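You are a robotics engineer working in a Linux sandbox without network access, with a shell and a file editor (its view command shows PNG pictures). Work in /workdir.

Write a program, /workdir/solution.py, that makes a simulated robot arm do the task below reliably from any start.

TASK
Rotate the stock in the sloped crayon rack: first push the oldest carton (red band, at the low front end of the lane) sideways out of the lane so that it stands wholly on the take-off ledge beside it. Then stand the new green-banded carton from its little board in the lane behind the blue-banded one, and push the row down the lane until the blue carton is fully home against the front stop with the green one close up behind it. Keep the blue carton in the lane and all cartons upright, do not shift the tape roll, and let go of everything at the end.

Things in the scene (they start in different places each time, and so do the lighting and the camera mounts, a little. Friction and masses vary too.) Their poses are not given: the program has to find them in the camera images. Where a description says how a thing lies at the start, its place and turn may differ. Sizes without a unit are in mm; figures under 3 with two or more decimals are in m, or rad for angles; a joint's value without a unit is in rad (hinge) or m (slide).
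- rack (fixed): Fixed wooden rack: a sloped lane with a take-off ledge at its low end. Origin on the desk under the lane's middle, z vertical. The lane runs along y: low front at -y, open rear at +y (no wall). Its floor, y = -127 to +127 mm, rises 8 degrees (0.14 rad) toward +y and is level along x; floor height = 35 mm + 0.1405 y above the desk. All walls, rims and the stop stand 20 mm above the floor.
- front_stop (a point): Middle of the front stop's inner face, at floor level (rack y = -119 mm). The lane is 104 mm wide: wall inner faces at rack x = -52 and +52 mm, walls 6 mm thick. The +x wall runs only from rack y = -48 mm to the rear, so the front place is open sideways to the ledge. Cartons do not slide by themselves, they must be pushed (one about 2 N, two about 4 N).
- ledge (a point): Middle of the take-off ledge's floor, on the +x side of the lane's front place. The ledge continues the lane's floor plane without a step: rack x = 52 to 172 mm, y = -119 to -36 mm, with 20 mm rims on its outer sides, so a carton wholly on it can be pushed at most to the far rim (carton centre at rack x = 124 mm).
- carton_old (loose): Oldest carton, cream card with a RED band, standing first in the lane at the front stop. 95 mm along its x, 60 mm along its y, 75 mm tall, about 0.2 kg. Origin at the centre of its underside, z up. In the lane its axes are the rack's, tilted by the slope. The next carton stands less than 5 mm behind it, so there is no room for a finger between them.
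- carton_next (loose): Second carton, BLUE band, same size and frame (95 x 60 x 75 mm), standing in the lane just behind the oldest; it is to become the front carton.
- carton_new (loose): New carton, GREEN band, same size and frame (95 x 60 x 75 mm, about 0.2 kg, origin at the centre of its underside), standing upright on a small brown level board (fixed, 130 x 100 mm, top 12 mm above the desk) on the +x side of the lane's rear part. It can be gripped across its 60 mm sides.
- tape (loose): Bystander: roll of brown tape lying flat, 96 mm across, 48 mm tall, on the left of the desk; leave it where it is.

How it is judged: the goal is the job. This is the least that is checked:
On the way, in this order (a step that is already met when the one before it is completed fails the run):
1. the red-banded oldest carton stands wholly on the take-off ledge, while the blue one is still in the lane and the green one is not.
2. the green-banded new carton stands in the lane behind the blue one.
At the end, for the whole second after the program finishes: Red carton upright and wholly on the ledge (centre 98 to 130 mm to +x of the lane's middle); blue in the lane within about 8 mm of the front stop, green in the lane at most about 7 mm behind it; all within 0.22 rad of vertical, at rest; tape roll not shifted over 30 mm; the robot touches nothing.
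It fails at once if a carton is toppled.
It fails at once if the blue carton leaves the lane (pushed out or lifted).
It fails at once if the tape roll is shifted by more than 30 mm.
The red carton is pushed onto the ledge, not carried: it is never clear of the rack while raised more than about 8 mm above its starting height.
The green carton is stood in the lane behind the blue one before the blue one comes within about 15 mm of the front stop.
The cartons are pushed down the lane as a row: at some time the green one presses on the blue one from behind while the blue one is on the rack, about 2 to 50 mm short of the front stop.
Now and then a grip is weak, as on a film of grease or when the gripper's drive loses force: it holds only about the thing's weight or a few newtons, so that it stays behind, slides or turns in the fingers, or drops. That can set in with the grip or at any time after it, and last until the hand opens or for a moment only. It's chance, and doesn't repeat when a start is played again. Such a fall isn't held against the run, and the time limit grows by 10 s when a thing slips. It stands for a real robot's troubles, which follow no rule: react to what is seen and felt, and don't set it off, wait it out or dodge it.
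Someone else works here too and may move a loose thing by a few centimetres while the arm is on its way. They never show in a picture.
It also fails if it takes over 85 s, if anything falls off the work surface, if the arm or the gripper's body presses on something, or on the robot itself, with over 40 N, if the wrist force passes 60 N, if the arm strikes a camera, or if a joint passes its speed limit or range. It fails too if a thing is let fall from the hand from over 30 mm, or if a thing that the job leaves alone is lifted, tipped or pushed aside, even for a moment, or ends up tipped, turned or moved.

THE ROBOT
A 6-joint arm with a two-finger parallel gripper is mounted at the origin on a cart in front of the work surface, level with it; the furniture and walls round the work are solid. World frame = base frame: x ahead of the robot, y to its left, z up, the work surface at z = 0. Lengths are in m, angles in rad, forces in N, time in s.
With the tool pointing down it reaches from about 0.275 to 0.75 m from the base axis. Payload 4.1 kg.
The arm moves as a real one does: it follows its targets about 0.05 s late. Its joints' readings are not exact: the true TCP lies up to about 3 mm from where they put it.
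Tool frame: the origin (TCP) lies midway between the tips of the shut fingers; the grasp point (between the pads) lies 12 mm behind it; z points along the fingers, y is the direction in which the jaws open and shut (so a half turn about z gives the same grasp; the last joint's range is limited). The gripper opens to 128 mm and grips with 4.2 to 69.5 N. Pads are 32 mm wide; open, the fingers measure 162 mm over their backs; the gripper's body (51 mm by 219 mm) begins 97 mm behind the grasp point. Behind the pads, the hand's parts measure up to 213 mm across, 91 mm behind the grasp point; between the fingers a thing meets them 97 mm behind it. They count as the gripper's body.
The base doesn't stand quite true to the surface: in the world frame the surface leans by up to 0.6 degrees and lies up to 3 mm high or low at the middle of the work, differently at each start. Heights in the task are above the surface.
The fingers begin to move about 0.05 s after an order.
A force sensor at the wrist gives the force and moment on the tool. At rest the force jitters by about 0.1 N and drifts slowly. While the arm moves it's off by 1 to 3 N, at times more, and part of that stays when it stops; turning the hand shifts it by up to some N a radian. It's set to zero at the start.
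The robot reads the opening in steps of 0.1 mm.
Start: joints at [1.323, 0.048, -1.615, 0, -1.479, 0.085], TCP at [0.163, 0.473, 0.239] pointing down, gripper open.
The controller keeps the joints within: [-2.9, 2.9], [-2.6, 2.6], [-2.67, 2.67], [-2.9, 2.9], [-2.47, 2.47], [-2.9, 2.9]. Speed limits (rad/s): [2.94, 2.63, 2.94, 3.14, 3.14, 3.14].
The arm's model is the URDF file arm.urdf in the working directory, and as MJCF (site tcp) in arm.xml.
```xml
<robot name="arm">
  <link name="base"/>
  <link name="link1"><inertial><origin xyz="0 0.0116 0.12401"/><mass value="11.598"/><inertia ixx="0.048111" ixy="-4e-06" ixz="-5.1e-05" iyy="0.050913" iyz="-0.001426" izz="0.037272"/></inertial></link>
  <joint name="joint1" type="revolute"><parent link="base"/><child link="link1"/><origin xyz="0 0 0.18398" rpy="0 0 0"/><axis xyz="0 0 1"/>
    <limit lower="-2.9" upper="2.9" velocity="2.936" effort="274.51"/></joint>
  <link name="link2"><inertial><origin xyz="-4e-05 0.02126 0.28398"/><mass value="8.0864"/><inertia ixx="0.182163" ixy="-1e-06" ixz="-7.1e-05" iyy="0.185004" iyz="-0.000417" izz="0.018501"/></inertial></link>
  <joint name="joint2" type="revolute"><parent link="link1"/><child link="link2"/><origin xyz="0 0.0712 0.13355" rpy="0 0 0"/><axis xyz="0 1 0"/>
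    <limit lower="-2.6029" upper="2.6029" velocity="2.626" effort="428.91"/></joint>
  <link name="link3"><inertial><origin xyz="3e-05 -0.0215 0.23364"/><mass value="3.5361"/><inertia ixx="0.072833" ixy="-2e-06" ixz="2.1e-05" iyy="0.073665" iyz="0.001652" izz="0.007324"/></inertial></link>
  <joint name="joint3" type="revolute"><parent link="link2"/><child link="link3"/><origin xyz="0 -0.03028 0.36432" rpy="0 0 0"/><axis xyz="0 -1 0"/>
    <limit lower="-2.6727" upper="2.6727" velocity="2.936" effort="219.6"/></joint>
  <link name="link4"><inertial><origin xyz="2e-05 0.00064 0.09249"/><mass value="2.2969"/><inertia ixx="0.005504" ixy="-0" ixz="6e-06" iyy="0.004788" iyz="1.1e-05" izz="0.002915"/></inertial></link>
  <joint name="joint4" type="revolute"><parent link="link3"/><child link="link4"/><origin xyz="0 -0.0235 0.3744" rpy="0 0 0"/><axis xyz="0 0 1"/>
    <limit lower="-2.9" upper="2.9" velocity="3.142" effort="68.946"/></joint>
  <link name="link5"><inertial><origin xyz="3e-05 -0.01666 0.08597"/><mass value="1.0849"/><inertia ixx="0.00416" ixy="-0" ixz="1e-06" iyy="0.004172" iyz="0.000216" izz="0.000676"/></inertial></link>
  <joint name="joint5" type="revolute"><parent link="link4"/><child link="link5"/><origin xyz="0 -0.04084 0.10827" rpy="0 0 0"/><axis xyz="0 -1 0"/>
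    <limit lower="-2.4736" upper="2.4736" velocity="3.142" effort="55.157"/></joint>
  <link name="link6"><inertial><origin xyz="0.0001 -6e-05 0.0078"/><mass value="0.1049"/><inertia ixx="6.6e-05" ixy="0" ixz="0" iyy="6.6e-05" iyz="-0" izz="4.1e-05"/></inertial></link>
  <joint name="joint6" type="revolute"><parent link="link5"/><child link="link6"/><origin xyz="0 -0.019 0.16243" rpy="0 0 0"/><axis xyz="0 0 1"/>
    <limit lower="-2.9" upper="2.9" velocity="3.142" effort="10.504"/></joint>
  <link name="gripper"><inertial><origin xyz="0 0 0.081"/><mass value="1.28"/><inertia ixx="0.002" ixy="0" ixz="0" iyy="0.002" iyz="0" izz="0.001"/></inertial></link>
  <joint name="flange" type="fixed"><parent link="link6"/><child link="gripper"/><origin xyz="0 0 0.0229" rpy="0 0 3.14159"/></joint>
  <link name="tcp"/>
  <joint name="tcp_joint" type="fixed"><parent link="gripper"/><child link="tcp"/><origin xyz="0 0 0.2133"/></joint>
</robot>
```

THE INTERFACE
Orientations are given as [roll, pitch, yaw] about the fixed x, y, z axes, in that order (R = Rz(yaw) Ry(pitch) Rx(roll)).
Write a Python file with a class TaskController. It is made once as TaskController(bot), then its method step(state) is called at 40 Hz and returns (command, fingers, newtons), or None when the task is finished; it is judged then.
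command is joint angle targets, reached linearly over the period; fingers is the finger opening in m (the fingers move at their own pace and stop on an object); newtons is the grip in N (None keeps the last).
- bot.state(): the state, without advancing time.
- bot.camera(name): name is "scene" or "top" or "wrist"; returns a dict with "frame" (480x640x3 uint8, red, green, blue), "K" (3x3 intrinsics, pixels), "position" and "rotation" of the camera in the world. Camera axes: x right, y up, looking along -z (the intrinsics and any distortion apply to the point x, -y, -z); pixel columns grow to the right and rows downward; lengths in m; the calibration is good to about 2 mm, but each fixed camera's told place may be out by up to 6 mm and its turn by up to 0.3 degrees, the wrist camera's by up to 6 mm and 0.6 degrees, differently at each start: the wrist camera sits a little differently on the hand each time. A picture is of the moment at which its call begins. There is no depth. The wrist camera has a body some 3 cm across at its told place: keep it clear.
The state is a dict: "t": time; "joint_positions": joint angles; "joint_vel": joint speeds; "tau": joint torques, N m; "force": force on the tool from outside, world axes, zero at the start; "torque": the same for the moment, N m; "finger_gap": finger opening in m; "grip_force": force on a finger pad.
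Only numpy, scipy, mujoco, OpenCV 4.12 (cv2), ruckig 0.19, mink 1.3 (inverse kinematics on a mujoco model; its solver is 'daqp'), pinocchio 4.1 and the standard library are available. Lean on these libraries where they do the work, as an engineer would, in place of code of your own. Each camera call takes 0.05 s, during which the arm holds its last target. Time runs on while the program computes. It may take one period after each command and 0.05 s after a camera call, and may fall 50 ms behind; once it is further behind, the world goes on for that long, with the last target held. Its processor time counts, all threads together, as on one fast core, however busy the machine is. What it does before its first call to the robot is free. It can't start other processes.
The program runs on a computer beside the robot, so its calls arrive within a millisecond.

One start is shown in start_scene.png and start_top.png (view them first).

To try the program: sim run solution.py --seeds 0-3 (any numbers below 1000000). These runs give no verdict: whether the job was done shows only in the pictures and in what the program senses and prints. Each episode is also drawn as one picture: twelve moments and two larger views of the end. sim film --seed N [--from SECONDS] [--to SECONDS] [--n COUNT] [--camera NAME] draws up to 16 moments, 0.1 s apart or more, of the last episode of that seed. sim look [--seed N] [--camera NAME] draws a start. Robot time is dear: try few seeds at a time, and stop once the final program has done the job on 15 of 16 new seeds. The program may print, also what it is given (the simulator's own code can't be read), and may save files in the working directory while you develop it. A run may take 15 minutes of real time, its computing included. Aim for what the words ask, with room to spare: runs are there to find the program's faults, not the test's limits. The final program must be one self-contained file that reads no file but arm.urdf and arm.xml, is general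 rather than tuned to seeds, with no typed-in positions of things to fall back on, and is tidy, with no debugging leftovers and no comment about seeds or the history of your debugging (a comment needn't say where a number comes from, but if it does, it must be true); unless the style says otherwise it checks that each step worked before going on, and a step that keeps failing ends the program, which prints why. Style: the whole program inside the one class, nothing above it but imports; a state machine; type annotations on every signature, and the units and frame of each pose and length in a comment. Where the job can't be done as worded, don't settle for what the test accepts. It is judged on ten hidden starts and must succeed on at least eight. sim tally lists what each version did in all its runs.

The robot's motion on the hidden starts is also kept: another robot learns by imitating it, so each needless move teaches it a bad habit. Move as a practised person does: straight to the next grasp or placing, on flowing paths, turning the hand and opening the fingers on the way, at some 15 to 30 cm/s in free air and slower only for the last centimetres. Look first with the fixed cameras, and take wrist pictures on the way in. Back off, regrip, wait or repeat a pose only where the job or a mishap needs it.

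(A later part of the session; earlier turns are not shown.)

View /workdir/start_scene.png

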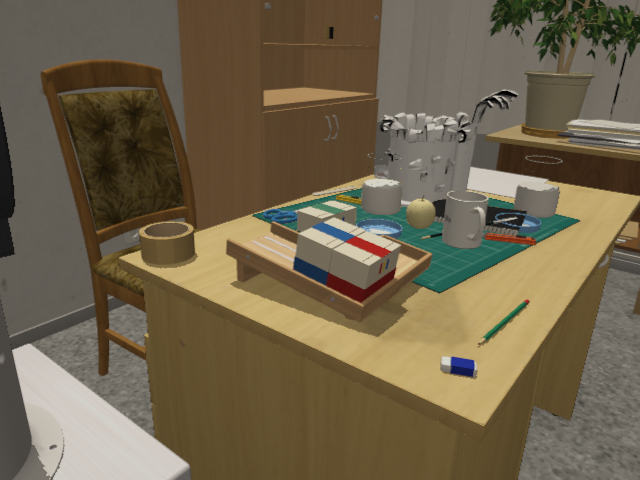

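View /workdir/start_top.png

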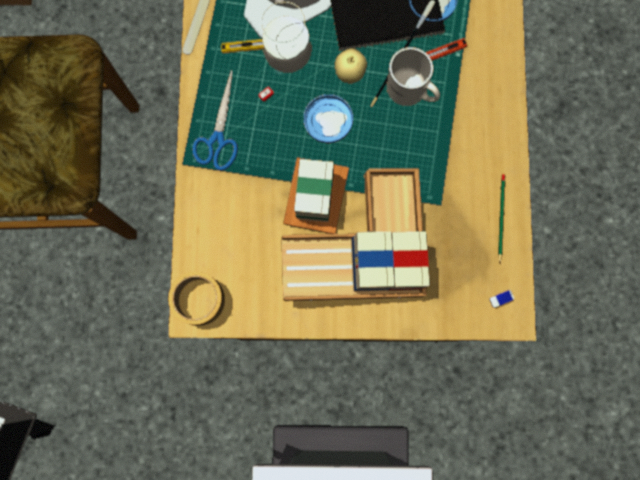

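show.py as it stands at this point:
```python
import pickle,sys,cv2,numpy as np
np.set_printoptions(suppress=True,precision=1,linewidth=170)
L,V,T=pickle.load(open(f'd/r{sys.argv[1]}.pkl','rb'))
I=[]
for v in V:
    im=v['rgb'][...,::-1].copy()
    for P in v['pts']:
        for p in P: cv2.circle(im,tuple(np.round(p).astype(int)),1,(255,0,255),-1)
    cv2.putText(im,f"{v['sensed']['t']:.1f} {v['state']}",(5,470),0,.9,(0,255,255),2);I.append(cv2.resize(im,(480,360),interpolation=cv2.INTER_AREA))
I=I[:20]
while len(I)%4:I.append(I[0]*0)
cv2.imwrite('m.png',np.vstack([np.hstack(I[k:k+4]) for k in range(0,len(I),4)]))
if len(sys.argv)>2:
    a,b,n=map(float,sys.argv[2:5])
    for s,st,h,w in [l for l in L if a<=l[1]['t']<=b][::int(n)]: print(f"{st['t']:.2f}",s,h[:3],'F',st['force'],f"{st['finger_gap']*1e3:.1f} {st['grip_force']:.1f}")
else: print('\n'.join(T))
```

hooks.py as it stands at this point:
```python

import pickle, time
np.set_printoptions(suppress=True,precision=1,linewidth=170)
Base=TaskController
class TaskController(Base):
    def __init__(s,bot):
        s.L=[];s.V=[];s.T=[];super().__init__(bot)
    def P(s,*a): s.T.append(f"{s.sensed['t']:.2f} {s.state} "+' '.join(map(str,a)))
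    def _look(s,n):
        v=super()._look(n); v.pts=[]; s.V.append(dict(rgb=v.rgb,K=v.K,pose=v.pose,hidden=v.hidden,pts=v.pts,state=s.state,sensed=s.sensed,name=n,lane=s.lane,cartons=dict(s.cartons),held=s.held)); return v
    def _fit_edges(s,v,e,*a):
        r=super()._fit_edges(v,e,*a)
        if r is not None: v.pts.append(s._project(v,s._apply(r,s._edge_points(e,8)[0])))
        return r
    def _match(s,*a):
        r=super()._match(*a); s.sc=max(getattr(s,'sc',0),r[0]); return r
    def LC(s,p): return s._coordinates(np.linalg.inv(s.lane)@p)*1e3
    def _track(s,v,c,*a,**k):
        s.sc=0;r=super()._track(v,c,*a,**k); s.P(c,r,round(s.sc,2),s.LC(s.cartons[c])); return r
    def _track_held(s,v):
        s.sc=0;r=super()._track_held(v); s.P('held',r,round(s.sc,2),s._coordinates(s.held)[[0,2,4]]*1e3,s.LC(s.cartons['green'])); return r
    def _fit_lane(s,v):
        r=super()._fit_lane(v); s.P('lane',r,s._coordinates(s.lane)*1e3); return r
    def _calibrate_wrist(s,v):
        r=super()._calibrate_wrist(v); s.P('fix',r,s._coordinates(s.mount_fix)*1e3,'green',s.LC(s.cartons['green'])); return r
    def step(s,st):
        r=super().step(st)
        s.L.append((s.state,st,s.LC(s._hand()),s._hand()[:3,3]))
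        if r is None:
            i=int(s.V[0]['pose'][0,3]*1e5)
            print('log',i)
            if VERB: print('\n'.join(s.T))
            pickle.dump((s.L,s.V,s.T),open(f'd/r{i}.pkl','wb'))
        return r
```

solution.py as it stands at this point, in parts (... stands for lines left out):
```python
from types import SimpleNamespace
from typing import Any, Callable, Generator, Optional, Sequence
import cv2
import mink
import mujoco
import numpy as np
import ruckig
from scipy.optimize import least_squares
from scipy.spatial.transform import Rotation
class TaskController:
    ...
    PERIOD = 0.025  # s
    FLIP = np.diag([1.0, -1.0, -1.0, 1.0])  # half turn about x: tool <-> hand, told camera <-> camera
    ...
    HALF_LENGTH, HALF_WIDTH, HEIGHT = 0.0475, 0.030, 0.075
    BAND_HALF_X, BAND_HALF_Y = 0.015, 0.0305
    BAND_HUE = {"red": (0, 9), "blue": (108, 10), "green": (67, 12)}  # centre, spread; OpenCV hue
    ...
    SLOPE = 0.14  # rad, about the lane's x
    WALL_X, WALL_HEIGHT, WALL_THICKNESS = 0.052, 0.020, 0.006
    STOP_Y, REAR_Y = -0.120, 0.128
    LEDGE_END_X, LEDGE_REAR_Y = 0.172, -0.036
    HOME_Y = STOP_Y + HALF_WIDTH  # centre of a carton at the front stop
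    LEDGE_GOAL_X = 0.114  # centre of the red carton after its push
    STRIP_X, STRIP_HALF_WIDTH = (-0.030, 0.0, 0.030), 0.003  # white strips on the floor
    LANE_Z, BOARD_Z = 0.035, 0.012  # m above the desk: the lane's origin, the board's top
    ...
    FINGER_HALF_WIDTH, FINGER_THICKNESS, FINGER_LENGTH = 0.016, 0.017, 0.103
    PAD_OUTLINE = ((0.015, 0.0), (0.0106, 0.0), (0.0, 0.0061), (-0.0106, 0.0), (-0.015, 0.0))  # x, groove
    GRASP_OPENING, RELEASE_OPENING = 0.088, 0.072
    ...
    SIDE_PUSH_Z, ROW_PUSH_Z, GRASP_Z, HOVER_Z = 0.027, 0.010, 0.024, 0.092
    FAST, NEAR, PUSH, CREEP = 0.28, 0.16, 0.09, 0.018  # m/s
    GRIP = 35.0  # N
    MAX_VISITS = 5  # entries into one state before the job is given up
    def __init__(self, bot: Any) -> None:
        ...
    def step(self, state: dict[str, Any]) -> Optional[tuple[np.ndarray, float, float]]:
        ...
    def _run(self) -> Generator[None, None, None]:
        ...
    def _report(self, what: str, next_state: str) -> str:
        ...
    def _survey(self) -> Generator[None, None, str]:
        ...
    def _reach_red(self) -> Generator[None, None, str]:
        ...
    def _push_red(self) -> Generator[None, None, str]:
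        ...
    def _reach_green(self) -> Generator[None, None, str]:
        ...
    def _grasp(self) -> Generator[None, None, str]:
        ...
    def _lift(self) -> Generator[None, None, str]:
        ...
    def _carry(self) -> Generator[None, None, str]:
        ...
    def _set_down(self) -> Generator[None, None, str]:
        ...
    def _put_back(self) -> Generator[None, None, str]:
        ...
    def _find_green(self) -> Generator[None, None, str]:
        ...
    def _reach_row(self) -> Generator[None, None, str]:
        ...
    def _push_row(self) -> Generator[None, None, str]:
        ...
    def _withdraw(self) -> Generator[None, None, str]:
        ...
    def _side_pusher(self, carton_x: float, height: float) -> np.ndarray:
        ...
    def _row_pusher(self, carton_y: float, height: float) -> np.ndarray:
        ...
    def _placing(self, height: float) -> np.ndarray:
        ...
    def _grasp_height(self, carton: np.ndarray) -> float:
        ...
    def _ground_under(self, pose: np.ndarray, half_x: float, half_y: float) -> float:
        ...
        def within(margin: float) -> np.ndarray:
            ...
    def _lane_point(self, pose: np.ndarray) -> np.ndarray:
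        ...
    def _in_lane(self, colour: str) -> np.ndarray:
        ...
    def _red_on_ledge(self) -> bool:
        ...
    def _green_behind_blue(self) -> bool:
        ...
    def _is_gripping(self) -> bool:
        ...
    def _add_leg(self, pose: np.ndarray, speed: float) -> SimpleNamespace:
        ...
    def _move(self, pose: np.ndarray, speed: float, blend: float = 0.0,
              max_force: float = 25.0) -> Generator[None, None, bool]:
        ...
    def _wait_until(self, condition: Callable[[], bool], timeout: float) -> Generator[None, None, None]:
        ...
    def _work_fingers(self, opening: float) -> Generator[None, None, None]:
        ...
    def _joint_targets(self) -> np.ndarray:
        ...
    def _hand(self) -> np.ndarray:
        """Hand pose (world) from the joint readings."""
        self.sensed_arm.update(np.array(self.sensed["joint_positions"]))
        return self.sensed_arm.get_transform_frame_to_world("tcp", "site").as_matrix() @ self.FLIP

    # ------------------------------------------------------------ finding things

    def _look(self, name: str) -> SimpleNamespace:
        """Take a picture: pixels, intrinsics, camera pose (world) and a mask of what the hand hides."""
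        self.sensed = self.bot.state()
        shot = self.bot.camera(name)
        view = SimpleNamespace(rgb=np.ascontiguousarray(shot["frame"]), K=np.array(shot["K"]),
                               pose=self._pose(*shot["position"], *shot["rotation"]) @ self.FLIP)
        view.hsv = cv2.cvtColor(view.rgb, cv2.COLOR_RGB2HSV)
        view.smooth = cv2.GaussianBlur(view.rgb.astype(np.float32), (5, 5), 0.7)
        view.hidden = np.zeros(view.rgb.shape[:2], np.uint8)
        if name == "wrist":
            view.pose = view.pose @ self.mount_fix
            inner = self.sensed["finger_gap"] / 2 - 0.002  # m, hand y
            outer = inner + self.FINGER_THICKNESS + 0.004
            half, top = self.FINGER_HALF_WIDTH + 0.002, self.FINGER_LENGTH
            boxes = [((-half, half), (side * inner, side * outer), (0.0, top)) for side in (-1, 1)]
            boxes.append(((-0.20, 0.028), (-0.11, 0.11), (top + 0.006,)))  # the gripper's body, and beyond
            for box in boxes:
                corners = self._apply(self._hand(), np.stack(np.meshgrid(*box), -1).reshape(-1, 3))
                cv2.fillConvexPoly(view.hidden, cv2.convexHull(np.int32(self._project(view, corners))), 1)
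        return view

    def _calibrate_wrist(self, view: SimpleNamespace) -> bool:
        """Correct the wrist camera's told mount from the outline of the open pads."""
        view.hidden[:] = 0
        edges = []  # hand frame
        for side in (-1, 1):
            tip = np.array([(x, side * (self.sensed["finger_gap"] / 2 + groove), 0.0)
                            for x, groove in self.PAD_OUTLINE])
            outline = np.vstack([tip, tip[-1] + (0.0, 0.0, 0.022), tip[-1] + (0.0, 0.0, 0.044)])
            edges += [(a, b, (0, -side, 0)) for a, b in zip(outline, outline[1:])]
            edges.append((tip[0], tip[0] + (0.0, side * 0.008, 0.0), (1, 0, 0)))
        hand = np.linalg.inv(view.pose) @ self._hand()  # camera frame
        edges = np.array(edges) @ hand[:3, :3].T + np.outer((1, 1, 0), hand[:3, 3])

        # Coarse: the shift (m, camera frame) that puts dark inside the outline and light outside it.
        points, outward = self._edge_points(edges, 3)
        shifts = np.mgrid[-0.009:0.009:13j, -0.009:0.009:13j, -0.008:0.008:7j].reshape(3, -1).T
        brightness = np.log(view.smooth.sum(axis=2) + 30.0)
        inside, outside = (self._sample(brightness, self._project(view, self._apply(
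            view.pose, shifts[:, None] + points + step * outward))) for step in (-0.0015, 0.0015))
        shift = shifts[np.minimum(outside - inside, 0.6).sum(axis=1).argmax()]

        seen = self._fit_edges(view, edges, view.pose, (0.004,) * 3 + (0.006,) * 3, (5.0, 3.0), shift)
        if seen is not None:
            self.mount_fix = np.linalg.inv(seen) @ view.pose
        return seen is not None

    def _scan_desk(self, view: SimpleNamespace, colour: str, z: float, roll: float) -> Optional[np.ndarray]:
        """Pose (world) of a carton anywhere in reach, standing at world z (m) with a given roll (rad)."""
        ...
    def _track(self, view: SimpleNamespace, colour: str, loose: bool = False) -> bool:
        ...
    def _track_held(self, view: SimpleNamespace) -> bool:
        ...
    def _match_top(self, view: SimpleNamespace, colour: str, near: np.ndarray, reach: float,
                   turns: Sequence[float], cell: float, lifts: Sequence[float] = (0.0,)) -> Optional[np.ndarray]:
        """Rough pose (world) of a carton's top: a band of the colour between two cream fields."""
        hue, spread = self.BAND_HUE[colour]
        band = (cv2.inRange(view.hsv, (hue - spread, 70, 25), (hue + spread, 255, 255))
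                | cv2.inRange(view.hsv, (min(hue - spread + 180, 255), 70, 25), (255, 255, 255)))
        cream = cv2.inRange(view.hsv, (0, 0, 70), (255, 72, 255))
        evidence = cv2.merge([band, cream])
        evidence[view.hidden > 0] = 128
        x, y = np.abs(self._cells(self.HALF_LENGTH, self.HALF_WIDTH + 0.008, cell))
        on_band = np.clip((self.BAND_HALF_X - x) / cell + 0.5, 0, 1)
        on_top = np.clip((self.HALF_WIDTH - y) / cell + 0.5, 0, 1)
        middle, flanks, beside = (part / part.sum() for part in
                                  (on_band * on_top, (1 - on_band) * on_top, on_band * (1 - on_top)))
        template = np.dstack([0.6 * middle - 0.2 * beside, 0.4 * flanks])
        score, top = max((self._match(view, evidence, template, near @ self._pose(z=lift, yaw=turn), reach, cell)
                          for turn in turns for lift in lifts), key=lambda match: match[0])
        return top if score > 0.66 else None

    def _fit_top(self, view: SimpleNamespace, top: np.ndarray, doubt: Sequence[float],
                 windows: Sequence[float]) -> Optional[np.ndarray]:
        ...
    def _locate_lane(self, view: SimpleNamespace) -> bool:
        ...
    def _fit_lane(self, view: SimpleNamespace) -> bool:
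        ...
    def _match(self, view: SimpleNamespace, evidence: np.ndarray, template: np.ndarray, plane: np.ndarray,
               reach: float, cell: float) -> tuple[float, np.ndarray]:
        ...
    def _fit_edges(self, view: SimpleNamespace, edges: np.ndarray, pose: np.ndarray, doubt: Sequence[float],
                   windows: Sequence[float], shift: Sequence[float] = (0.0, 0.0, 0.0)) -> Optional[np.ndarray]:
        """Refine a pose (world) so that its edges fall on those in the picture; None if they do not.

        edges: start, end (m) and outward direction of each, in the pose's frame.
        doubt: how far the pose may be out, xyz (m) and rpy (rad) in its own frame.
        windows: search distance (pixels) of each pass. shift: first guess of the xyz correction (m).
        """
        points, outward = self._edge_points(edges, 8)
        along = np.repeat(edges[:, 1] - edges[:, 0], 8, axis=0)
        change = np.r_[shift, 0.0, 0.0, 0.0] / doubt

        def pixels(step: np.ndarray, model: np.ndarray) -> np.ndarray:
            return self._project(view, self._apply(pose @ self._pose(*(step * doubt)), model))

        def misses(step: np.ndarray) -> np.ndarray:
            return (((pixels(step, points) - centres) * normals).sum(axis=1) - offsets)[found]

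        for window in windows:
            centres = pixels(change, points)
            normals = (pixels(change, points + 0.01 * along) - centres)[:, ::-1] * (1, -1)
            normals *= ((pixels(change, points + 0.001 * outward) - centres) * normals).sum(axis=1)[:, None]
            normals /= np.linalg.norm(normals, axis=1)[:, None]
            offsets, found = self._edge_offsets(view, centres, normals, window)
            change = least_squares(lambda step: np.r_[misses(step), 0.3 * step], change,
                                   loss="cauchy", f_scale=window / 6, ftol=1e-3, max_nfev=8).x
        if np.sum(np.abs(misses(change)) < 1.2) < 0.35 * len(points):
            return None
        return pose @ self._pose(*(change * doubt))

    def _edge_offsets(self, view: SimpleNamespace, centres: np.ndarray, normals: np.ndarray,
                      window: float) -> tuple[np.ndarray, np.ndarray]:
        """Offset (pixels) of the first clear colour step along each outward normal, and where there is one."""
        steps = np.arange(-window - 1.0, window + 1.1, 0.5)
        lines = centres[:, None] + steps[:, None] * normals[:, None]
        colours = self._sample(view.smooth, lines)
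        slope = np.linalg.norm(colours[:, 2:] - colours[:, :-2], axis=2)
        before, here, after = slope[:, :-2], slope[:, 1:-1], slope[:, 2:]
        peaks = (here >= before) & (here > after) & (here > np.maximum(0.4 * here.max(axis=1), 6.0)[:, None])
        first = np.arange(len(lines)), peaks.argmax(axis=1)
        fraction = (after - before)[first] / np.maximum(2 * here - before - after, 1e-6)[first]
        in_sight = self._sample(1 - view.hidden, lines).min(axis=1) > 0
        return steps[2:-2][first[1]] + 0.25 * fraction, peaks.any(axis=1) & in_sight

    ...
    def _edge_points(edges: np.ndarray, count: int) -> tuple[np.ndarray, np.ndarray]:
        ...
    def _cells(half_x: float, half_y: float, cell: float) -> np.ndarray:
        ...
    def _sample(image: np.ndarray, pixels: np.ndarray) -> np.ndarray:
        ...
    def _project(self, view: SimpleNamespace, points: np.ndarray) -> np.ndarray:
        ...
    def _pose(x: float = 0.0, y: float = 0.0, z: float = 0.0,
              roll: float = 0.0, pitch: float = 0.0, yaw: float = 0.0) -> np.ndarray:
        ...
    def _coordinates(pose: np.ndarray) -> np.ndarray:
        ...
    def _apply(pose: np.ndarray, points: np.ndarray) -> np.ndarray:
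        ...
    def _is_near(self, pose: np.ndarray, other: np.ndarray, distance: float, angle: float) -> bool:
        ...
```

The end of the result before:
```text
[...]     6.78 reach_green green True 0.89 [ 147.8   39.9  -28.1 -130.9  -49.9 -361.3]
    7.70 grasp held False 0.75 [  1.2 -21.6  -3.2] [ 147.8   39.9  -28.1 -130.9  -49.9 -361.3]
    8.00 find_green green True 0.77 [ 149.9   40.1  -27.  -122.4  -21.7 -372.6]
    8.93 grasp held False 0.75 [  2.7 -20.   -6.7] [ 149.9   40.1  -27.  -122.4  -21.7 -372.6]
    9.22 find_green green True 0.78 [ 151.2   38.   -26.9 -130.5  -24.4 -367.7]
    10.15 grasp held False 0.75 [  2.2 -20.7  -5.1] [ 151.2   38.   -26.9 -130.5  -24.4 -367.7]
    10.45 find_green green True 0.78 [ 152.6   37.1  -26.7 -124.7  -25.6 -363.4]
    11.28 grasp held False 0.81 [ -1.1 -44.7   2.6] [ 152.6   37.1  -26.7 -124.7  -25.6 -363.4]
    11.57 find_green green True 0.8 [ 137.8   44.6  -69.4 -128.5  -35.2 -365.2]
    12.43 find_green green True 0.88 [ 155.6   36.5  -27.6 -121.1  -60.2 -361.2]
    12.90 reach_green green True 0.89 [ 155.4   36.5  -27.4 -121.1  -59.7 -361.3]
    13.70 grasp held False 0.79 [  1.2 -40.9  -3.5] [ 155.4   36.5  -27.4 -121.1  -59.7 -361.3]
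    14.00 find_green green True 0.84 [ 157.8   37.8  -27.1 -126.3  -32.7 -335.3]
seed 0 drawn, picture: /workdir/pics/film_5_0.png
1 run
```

```bash
cd /workdir; python3 show.py 32457 0 9 4
```

View /workdir/m.png

```text
0.00 survey [163.3 472.5 238.3] F [0. 0. 0.] 128.4 0.0
0.33 reach_red [-517.8  500.7  134.8] F [-0.  0.  0.] 126.9 0.0
0.42 reach_red [-516.5  499.5  134.5] F [-1.2  1.1  1. ] 110.6 0.0
0.53 reach_red [-510.2  491.1  132.9] F [-0.7  1.9 -1.5] 89.8 0.0
0.62 reach_red [-497.8  473.7  131. ] F [-1.8  1.9 -0.8] 68.7 0.0
0.72 reach_red [-481.2  450.7  129.8] F [-1.7 -1.5 -0.2] 47.5 0.0
0.82 reach_red [-463.8  427.1  129.1] F [-1.4 -0.8  0.3] 26.4 0.0
0.93 reach_red [-446.9  405.   128.3] F [-0.2 -0.5 -1.5] 6.1 0.0
1.02 reach_red [-430.1  382.9  126.7] F [2.5 1.3 0.1] 0.7 0.0
1.12 reach_red [-413.4  360.5  124.9] F [ 0.1  1.1 -0.1] 0.4 0.0
1.23 reach_red [-396.7  338.2  123.2] F [ 0.7  0.3 -0.2] 0.4 0.0
1.32 reach_red [-379.9  315.9  121.7] F [-1.1  0.3 -0.5] 0.4 0.0
1.43 reach_red [-363.1  293.6  120.2] F [ 0.6 -0.7 -2.1] 0.4 0.0
1.52 reach_red [-346.4  271.4  118.6] F [-0.4  1.   0.4] 0.4 0.0
1.62 reach_red [-329.5  249.1  117.1] F [0.8 1.3 1.4] 0.4 0.0
1.73 reach_red [-312.8  226.7  115.5] F [ 1.4  1.  -0.5] 0.4 0.0
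1.82 reach_red [-295.9  204.4  114. ] F [0.6 0.2 0.2] 0.4 0.0
1.93 reach_red [-279.   182.2  112.6] F [2.3 0.3 0.1] 0.4 0.0
2.02 reach_red [-262.4  159.7  110.9] F [ 1.9 -0.1 -0.8] 0.4 0.0
2.12 reach_red [-246.  137.  109.] F [-0.5  0.1  0.4] 0.4 0.0
2.23 reach_red [-229.3  114.7  107.2] F [-0.3 -1.   0.6] 0.4 0.0
2.33 reach_red [-212.5   92.4  105.7] F [1.  1.2 0.9] 0.4 0.0
2.42 reach_red [-195.8   70.   104. ] F [ 0.9 -0.3 -1.3] 0.4 0.0
2.52 reach_red [-179.1   47.7  102.3] F [-1.  -1.1 -0.1] 0.4 0.0
2.62 reach_red [-162.4   25.4  100.6] F [ 1.1 -1.3 -0.2] 0.4 0.0
2.73 reach_red [-145.7    3.1   99. ] F [ 1.9  0.4 -2. ] 0.4 0.0
2.83 reach_red [-129.   -19.1   97.3] F [0.4 0.2 0.3] 0.4 0.0
2.92 reach_red [-112.2  -41.4   95.7] F [ 2.6 -1.3 -0.2] 0.4 0.0
3.02 reach_red [-95.8 -63.2  94. ] F [ 0.8 -3.4  2.4] 0.4 0.0
3.12 reach_red [-82.8 -80.8  92.1] F [ 1.4 -2.1 -0.6] 0.4 0.0
3.27 push_red [-69.8 -92.6  90. ] F [ 1.3 -2.1 -0.2] 0.4 0.0
3.38 push_red [-69.5 -91.6  90.8] F [ 0.1 -1.5  0.2] 0.4 0.0
3.48 push_red [-67.  -90.7  88. ] F [ 0.7 -1.   1.2] 0.4 0.0
3.58 push_red [-67.  -90.1  74.6] F [ 1.6 -1.9  0.7] 0.4 0.0
3.67 push_red [-70.5 -89.5  55.3] F [-0.4 -1.7 -0.3] 0.4 0.0
3.77 push_red [-73.1 -89.   37.9] F [ 1.2 -1.8 -0. ] 0.4 0.0
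3.88 push_red [-75.  -88.8  26.5] F [ 0.9 -0.3 -1.2] 0.4 0.0
3.98 push_red [-71.1 -89.   24.9] F [-1.  -0.8 -1. ] 0.4 0.0
4.08 push_red [-57.5 -89.6  28.9] F [ 2.4 -2.3 -0.2] 0.4 0.9
4.17 push_red [-45.1 -89.9  30. ] F [-0.1 -2.   2.1] 0.4 0.7
4.28 push_red [-38.  -89.9  27.8] F [-0.5 -1.1  2.1] 0.4 0.8
4.38 push_red [-31.2 -89.8  26.1] F [-2.1  0.   1.5] 0.4 0.9
4.47 push_red [-22.3 -89.8  26.3] F [ 0.4  0.  -1.5] 0.4 0.4
4.58 push_red [-12.7 -89.8  27.1] F [ 0.1 -0.5 -1.3] 0.4 0.4
4.67 push_red [ -3.5 -89.9  27.3] F [ 0.  -1.4 -0.7] 0.4 0.4
4.78 push_red [  5.2 -89.9  27.2] F [-1.6 -1.   1.9] 0.4 0.9
4.88 push_red [ 14.1 -89.9  27.1] F [-1.1 -0.7  1.8] 0.4 1.0
4.97 push_red [ 23.1 -89.9  27. ] F [-1.  -0.4  1.7] 0.4 1.0
5.08 push_red [ 32.1 -89.9  27. ] F [-0.9 -0.4  0.7] 0.4 1.0
5.17 push_red [ 41.1 -89.8  27. ] F [-1.3 -1.1  1.1] 0.4 1.0
5.28 push_red [ 49.6 -90.   26.8] F [ 0.1 -0.9  1.2] 0.4 0.8
5.42 push_red [ 51.7 -90.3  25.7] F [ 0.7 -1.2 -0.4] 0.4 0.0
5.53 push_red [ 49.  -89.7  26.4] F [ 0.7 -1.5 -0.3] 0.4 0.0
5.62 push_red [ 47.1 -89.2  32.4] F [ 0.4 -0.6 -1.4] 0.4 0.0
5.72 push_red [ 46.  -89.4  47.9] F [ 2.  -2.1 -0.3] 0.4 0.0
5.83 reach_green [ 45.9 -89.8  72.4] F [ 1.5 -2.4  0.2] 0.4 0.0
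5.92 reach_green [ 47.  -90.2  98.5] F [ 1.5 -1.5  3.2] 5.1 0.0
6.03 reach_green [ 50.6 -88.3 115.7] F [-0.2 -1.9  2.8] 23.4 0.0
6.12 reach_green [ 57.8 -79.  118.8] F [-0.6 -2.1  1.5] 44.3 0.0
6.22 reach_green [ 69.  -61.2 112.2] F [-1.5 -4.   0.9] 65.4 0.0
6.33 reach_green [ 84.3 -38.1 103.5] F [-1.1 -2.4  1.9] 83.7 0.0
6.42 reach_green [101.4 -14.8  96.3] F [-0.8 -1.4 -1.4] 87.5 0.0
6.53 reach_green [118.    7.3  90. ] F [-0.7 -3.4 -0.2] 87.9 0.0
6.62 reach_green [134.1  28.5  84. ] F [ 0.6 -1.   0.4] 88.1 0.0
6.72 reach_green [147.3  44.9  78.2] F [ 2.7 -0.8  0.7] 88.1 0.0
6.88 grasp [154.3  53.1  72.5] F [ 2.1 -1.4 -0.1] 88.1 0.0
6.97 grasp [151.4  52.   72.8] F [ 0.6 -1.6  0.8] 88.1 0.0
7.08 grasp [149.1  51.8  69.2] F [ 0.6 -1.5  2.2] 88.1 0.0
7.17 grasp [147.2  50.5  56.2] F [-0.3 -0.8  1.7] 88.1 0.0
7.28 grasp [147.3  48.1  37.1] F [ 0.5 -2.2 -0.6] 88.1 0.0
7.38 grasp [147.1  45.4  16.9] F [ 1.4 -1.4 -0.3] 88.1 0.0
7.47 grasp [146.   43.1  -0. ] F [ 0.4 -0.8 -0.9] 88.1 0.0
7.58 grasp [144.7  41.9  -8.7] F [ 0.8 -1.2 -2.1] 79.4 0.0
7.67 grasp [145.8  42.3  -7.5] F [-1.5 -5.  -3.8] 59.9 9.5
7.83 find_green [148.8  43.6  -2.6] F [ 1.  -1.3 -0. ] 61.4 0.0
7.92 find_green [149.2  43.7  -2. ] F [ 0.8 -1.4  0.1] 77.8 0.0
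8.07 grasp [149.3  43.7  -1.9] F [ 0.9 -1.4 -0.1] 87.6 0.0
8.18 grasp [149.2  43.7  -1.9] F [ 0.6 -1.4 -0. ] 87.9 0.0
8.28 grasp [149.1  44.2  -2. ] F [ 0.7 -1.5  0. ] 88.1 0.0
8.38 grasp [148.4  44.4  -1.9] F [ 0.4 -2.  -0.8] 88.1 0.0
8.47 grasp [148.7  44.4   2.5] F [-0.3 -1.8 -0.3] 88.1 0.0
8.57 grasp [152.3  44.8   9.1] F [ 0.9 -2.   0.1] 88.1 0.0
8.68 grasp [154.4  44.5   8.4] F [ 1.2 -2.3  0.6] 88.1 0.0
8.78 grasp [151.7  43.1  -0.4] F [ 2.9 -1.7 -0.3] 83.4 0.0
8.88 grasp [147.6  41.7  -6.8] F [-0.1 -1.5 -1.9] 65.0 0.0
```

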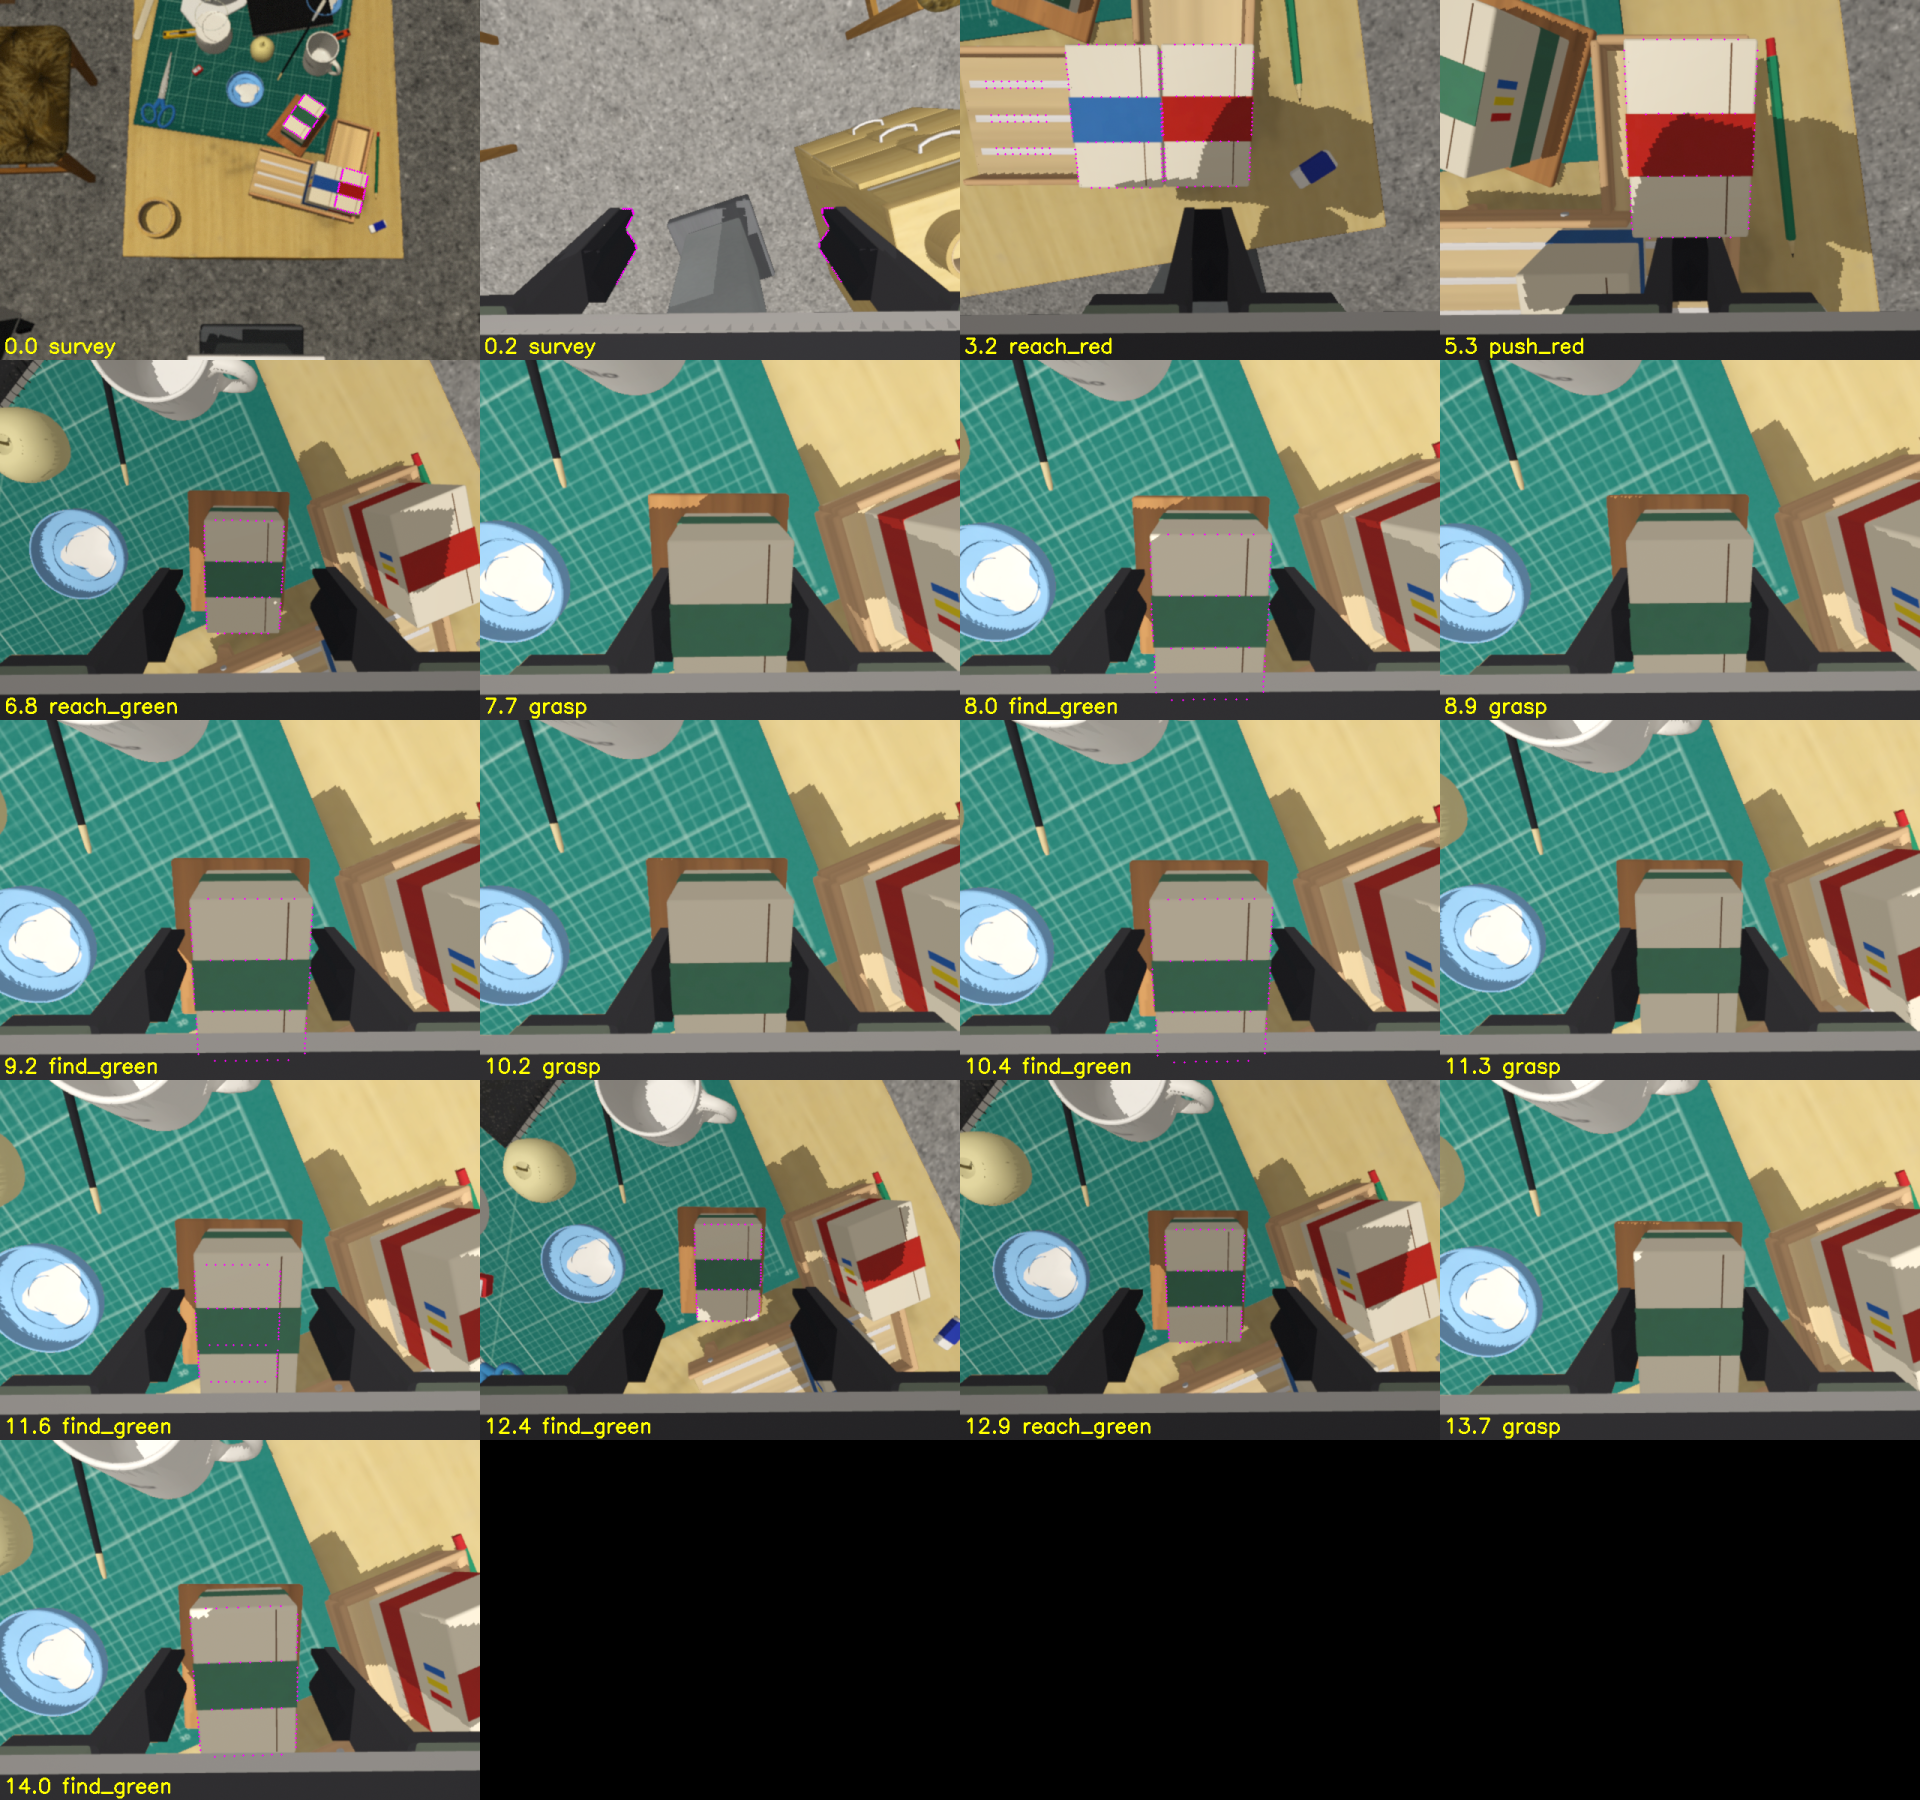

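```bash
cd /workdir; cat > ed.py <<'E'
s=open('solution.py').read()
def R(a,b):
    global s
    assert s.count(a)==1,(s.count(a),a)
    s=s.replace(a,b); open('solution.py','w').write(s)
def F(name,new):
    global s
    import re
    i=s.index(f'    def {name}('); m=re.compile(r'\n\n    (def |@|# ---)').search(s,i)
    s=s[:i]+new.strip('\n')+s[m.start():]; open('solution.py','w').write(s)
E
python3 - <<'E'
from ed import *
F('_look','''
    def _look(self, name: str) -> SimpleNamespace:
        """Take a picture: its pixels, intrinsics, and the camera's and the hand's poses (world)."""
        self.sensed = self.bot.state()
        shot = self.bot.camera(name)
        rgb = np.ascontiguousarray(shot["frame"])
        pose = self._pose(*shot["position"], *shot["rotation"]) @ self.FLIP
        return SimpleNamespace(rgb=cv2.GaussianBlur(np.float32(rgb), (5, 5), 0.7),
                               hsv=cv2.cvtColor(rgb, cv2.COLOR_RGB2HSV), K=np.array(shot["K"]),
                               pose=pose @ self.mount_fix if name == "wrist" else pose, hand=self._hand())

    def _in_sight(self, view: SimpleNamespace, points: np.ndarray) -> np.ndarray:
        """Which world points (m) are in the picture and not behind a finger or the gripper's body."""
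        inner = self.sensed["finger_gap"] / 2
        outer, half = inner + self.FINGER_THICKNESS + 0.002, self.FINGER_HALF_WIDTH + 0.001
        boxes = np.array([((-half, inner, 0.0), (half, outer, self.FINGER_LENGTH)),
                          ((-half, -outer, 0.0), (half, -inner, self.FINGER_LENGTH)),
                          ((-0.027, -0.11, self.FINGER_LENGTH), (0.027, 0.11, 0.2))])  # m, hand frame
        to_hand = np.linalg.inv(view.hand)
        eye = self._apply(to_hand, view.pose[:3, 3])
        crossings = (boxes - eye) / (self._apply(to_hand, points) - eye + 1e-12)[:, None, None]
        enter, leave = crossings.min(axis=2).max(axis=2), crossings.max(axis=2).min(axis=2)
        pixels = self._project(view, points)
        framed = ((pixels > 5) & (pixels + 5 < view.rgb.shape[1::-1])).all(axis=1)
        return framed & (enter > np.minimum(leave, 1.0)).all(axis=1)
''')
R("        view.hidden[:] = 0\n","")
R("np.linalg.inv(view.pose) @ self._hand()","np.linalg.inv(view.pose) @ view.hand")
R("np.log(view.smooth","np.log(view.rgb"); R("_sample(view.smooth","_sample(view.rgb")
R("(5.0, 3.0), shift)","(5.0, 3.0),\n                               shift, on_hand=True)")
R("windows: Sequence[float], shift: Sequence[float] = (0.0, 0.0, 0.0)) ->","windows: Sequence[float], shift: Sequence[float] = (0.0, 0.0, 0.0),\n                   on_hand: bool = False) ->")
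R("xyz correction (m).\n","xyz correction (m).\n        on_hand: the edges are the hand's own, so it does not hide them.\n")
R("""normals, window)
""","""normals, window)
            in_sight = on_hand | self._in_sight(view, self._apply(pose @ self._pose(*(change * doubt)),
                                                                  points - 0.002 * outward))
            found &= in_sight
""")
R("< 1.2) < 0.35 * len(points):","< 1.2) < max(0.5 * in_sight.sum(), 0.2 * len(points)):")
R("        in_sight = self._sample(1 - view.hidden, lines).min(axis=1) > 0\n","")
R("peaks.any(axis=1) & in_sight","peaks.any(axis=1)")
R("        evidence[view.hidden > 0] = 128\n","")
R("(1 - on_band) * on_top,","(1 - on_band) * on_top * (self.HALF_LENGTH - x),\n                                  ")
R("0.6 * middle - 0.2 * beside, 0.4 * flanks","0.6 * middle - 0.25 * beside - 0.2 * flanks, 0.4 * flanks")
R("(255, 72, 255)","(255, 80, 255)")
E
sed -i 's/hidden=v.hidden,//; s/rgb=v.rgb/rgb=cv2.cvtColor(v.hsv,cv2.COLOR_HSV2RGB)/; s/s._hand()\[:3,3\]))/(s._hand()[:3,3],s.arm.q)))/' hooks.py
cat > off2.py <<'E'
import numpy as np,pickle,cv2,time,sys
from solution import TaskController as T
np.set_printoptions(suppress=True,precision=1,linewidth=150)
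class Bot:
    def state(s): return s.v['sensed']
    def camera(s,n):
        c=T._coordinates(s.v['pose']@T.FLIP); return dict(frame=s.v['rgb'],K=s.v['K'],position=c[:3],rotation=c[3:])
def load(v,cls=T):
    b=Bot();b.v=v;c=cls(b);c.lane=v['lane'];c.cartons=dict(v['cartons']);c.held=v['held'];return c,c._look(v['name'])
if __name__=='__main__':
  L,V,_=pickle.load(open('d/r32457.pkl','rb'))
  class D(T):
    def _edge_offsets(s,*a): s.o=super()._edge_offsets(*a); return s.o
  for v in V[4:]:
    c,w=load(v,D);g=V[5]['cartons']['green'];c.cartons['green']=g
    print(v['state'],c._track(w,'green'),c._coordinates(c.cartons['green'])*1e3)
    c._fit_top(w,c.cartons['green']@c._pose(z=.075),[1e-6]*6,(4.,));o,f=c.o;print('     ',np.ma.median(np.ma.array(o,mask=~f).reshape(-1,8),axis=1).filled(np.nan))
    c.cartons['green']=g;t=time.process_time();print('   loose',c._track(w,'green',True),c._coordinates(c.cartons['green'])*1e3,round(time.process_time()-t,3))
    t=time.process_time()
    if c._track_held(w):print('   held',c._coordinates(c.cartons['green'])*1e3,round(time.process_time()-t,3))
E
OMP_NUM_THREADS=1 python3 off2.py
```

```text
reach_green True [ 698.4 -106.9   13.3    0.4   -1.1 -606.8]
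      [ 0.3 -0.5  0.1 -0.  -0.  -0.   0.  -0.   0.1 -0. ]
   loose True [ 699.5 -106.3   13.4   16.2   -6.9 -607.7] 0.059
grasp True [ 698.2 -108.1   14.9    0.4    0.3 -606. ]
      [ nan  nan  0.3  nan -0.1 -0.1  0.5  0.5  nan -0.2]
   loose True [ 696.6 -106.3   15.6    7.1   32.  -609. ] 0.067
   held [ 696.4 -106.8   15.6    0.4   30.7 -608.6] 0.032
find_green True [ 702.  -109.1   14.     0.4    0.4 -615.2]
      [ nan  nan  0.   nan -0.2 -0.4  0.4  0.2  nan -0.4]
   loose True [ 700.9 -107.3   14.4   11.6   25.4 -616. ] 0.064
grasp True [ 700.8 -110.6   13.8    0.4    0.3 -608. ]
      [ nan  nan  0.2  nan -0.2 -0.2  0.8  0.7  nan -0.2]
   loose True [ 699.5 -108.7   14.6   10.9   30.  -612.4] 0.061
   held [ 699.4 -109.1   14.6    5.2   28.9 -612. ] 0.032
find_green True [ 702.8 -110.8   13.8    0.3    0.5 -609. ]
      [ nan  nan  0.3  nan -0.3 -0.2  0.5  0.3  nan -0.4]
   loose True [ 701.4 -109.6   14.2    3.2   24.2 -610.9] 0.063
grasp True [ 702.1 -112.1   13.8    0.3    0.5 -603.4]
      [ nan  nan  0.2  nan -0.2 -0.2  0.6  0.6  nan -0.2]
   loose True [ 700.1 -110.5   14.5    1.6   34.8 -606.8] 0.059
   held [ 700.  -110.7   14.5   -1.5   34.2 -606.4] 0.03
find_green True [ 703.6 -112.3   13.8    0.3    0.5 -605.9]
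      [ nan  nan  0.3  nan -0.2 -0.2  0.6  0.2  nan -0.3]
   loose True [ 702.  -110.9   14.3    3.9   26.6 -606.1] 0.071
grasp True [ 703.6 -111.9   14.2    0.4    4.9 -608.6]
      [ 0.3  nan  0.3 -0.4 -0.2 -0.1  0.3  0.1  2.2 -0.2]
   loose True [ 703.3 -111.2   14.2    6.8   13.  -609.7] 0.066
   held [ 703.4 -111.1   14.2    7.3   13.3 -609.7] 0.035
find_green True [ 703.4 -111.9   13.9    0.3    5.5 -606.8]
      [ 0.2  nan -0.  -0.9 -0.2 -0.1  0.4 -0.  -0.1 -0.1]
   loose True [ 702.8 -111.4   13.9    1.8   15.5 -606.6] 0.064
find_green True [ 704.1 -112.2   12.9    0.2   -1.  -608.4]
      [ 0.3 -0.3  0.1  0.   0.  -0.   0.  -0.1  0.   0.1]
   loose True [ 705.4 -111.9   13.2   14.2  -11.7 -608.6] 0.066
reach_green True [ 703.9 -112.2   13.1    0.3   -0.8 -607.9]
      [ 0.2 -0.2  0.   0.  -0.  -0.2  0.3 -0.   0.1  0. ]
   loose True [ 704.8 -111.6   13.3   14.3   -4.6 -608.2] 0.06
grasp True [ 703.9 -113.2   15.4    0.5    1.4 -606.5]
      [ 0.2  nan  0.1  nan -0.3 -0.   0.3  0.2  nan -0.4]
   loose True [ 703.6 -111.9   15.3   13.4   13.9 -609.2] 0.069
   held [ 703.4 -112.1   15.3    9.6   14.4 -608.5] 0.029
find_green True [ 708.1 -112.4   14.     0.2    0.6 -578.5]
      [ 0.2  nan  0.5 -0.9 -0.3 -0.1  0.2  0.1 -0.2 -0.3]
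   loose True [ 707.5 -111.5   13.9    5.3   13.2 -579.3] 0.06
```

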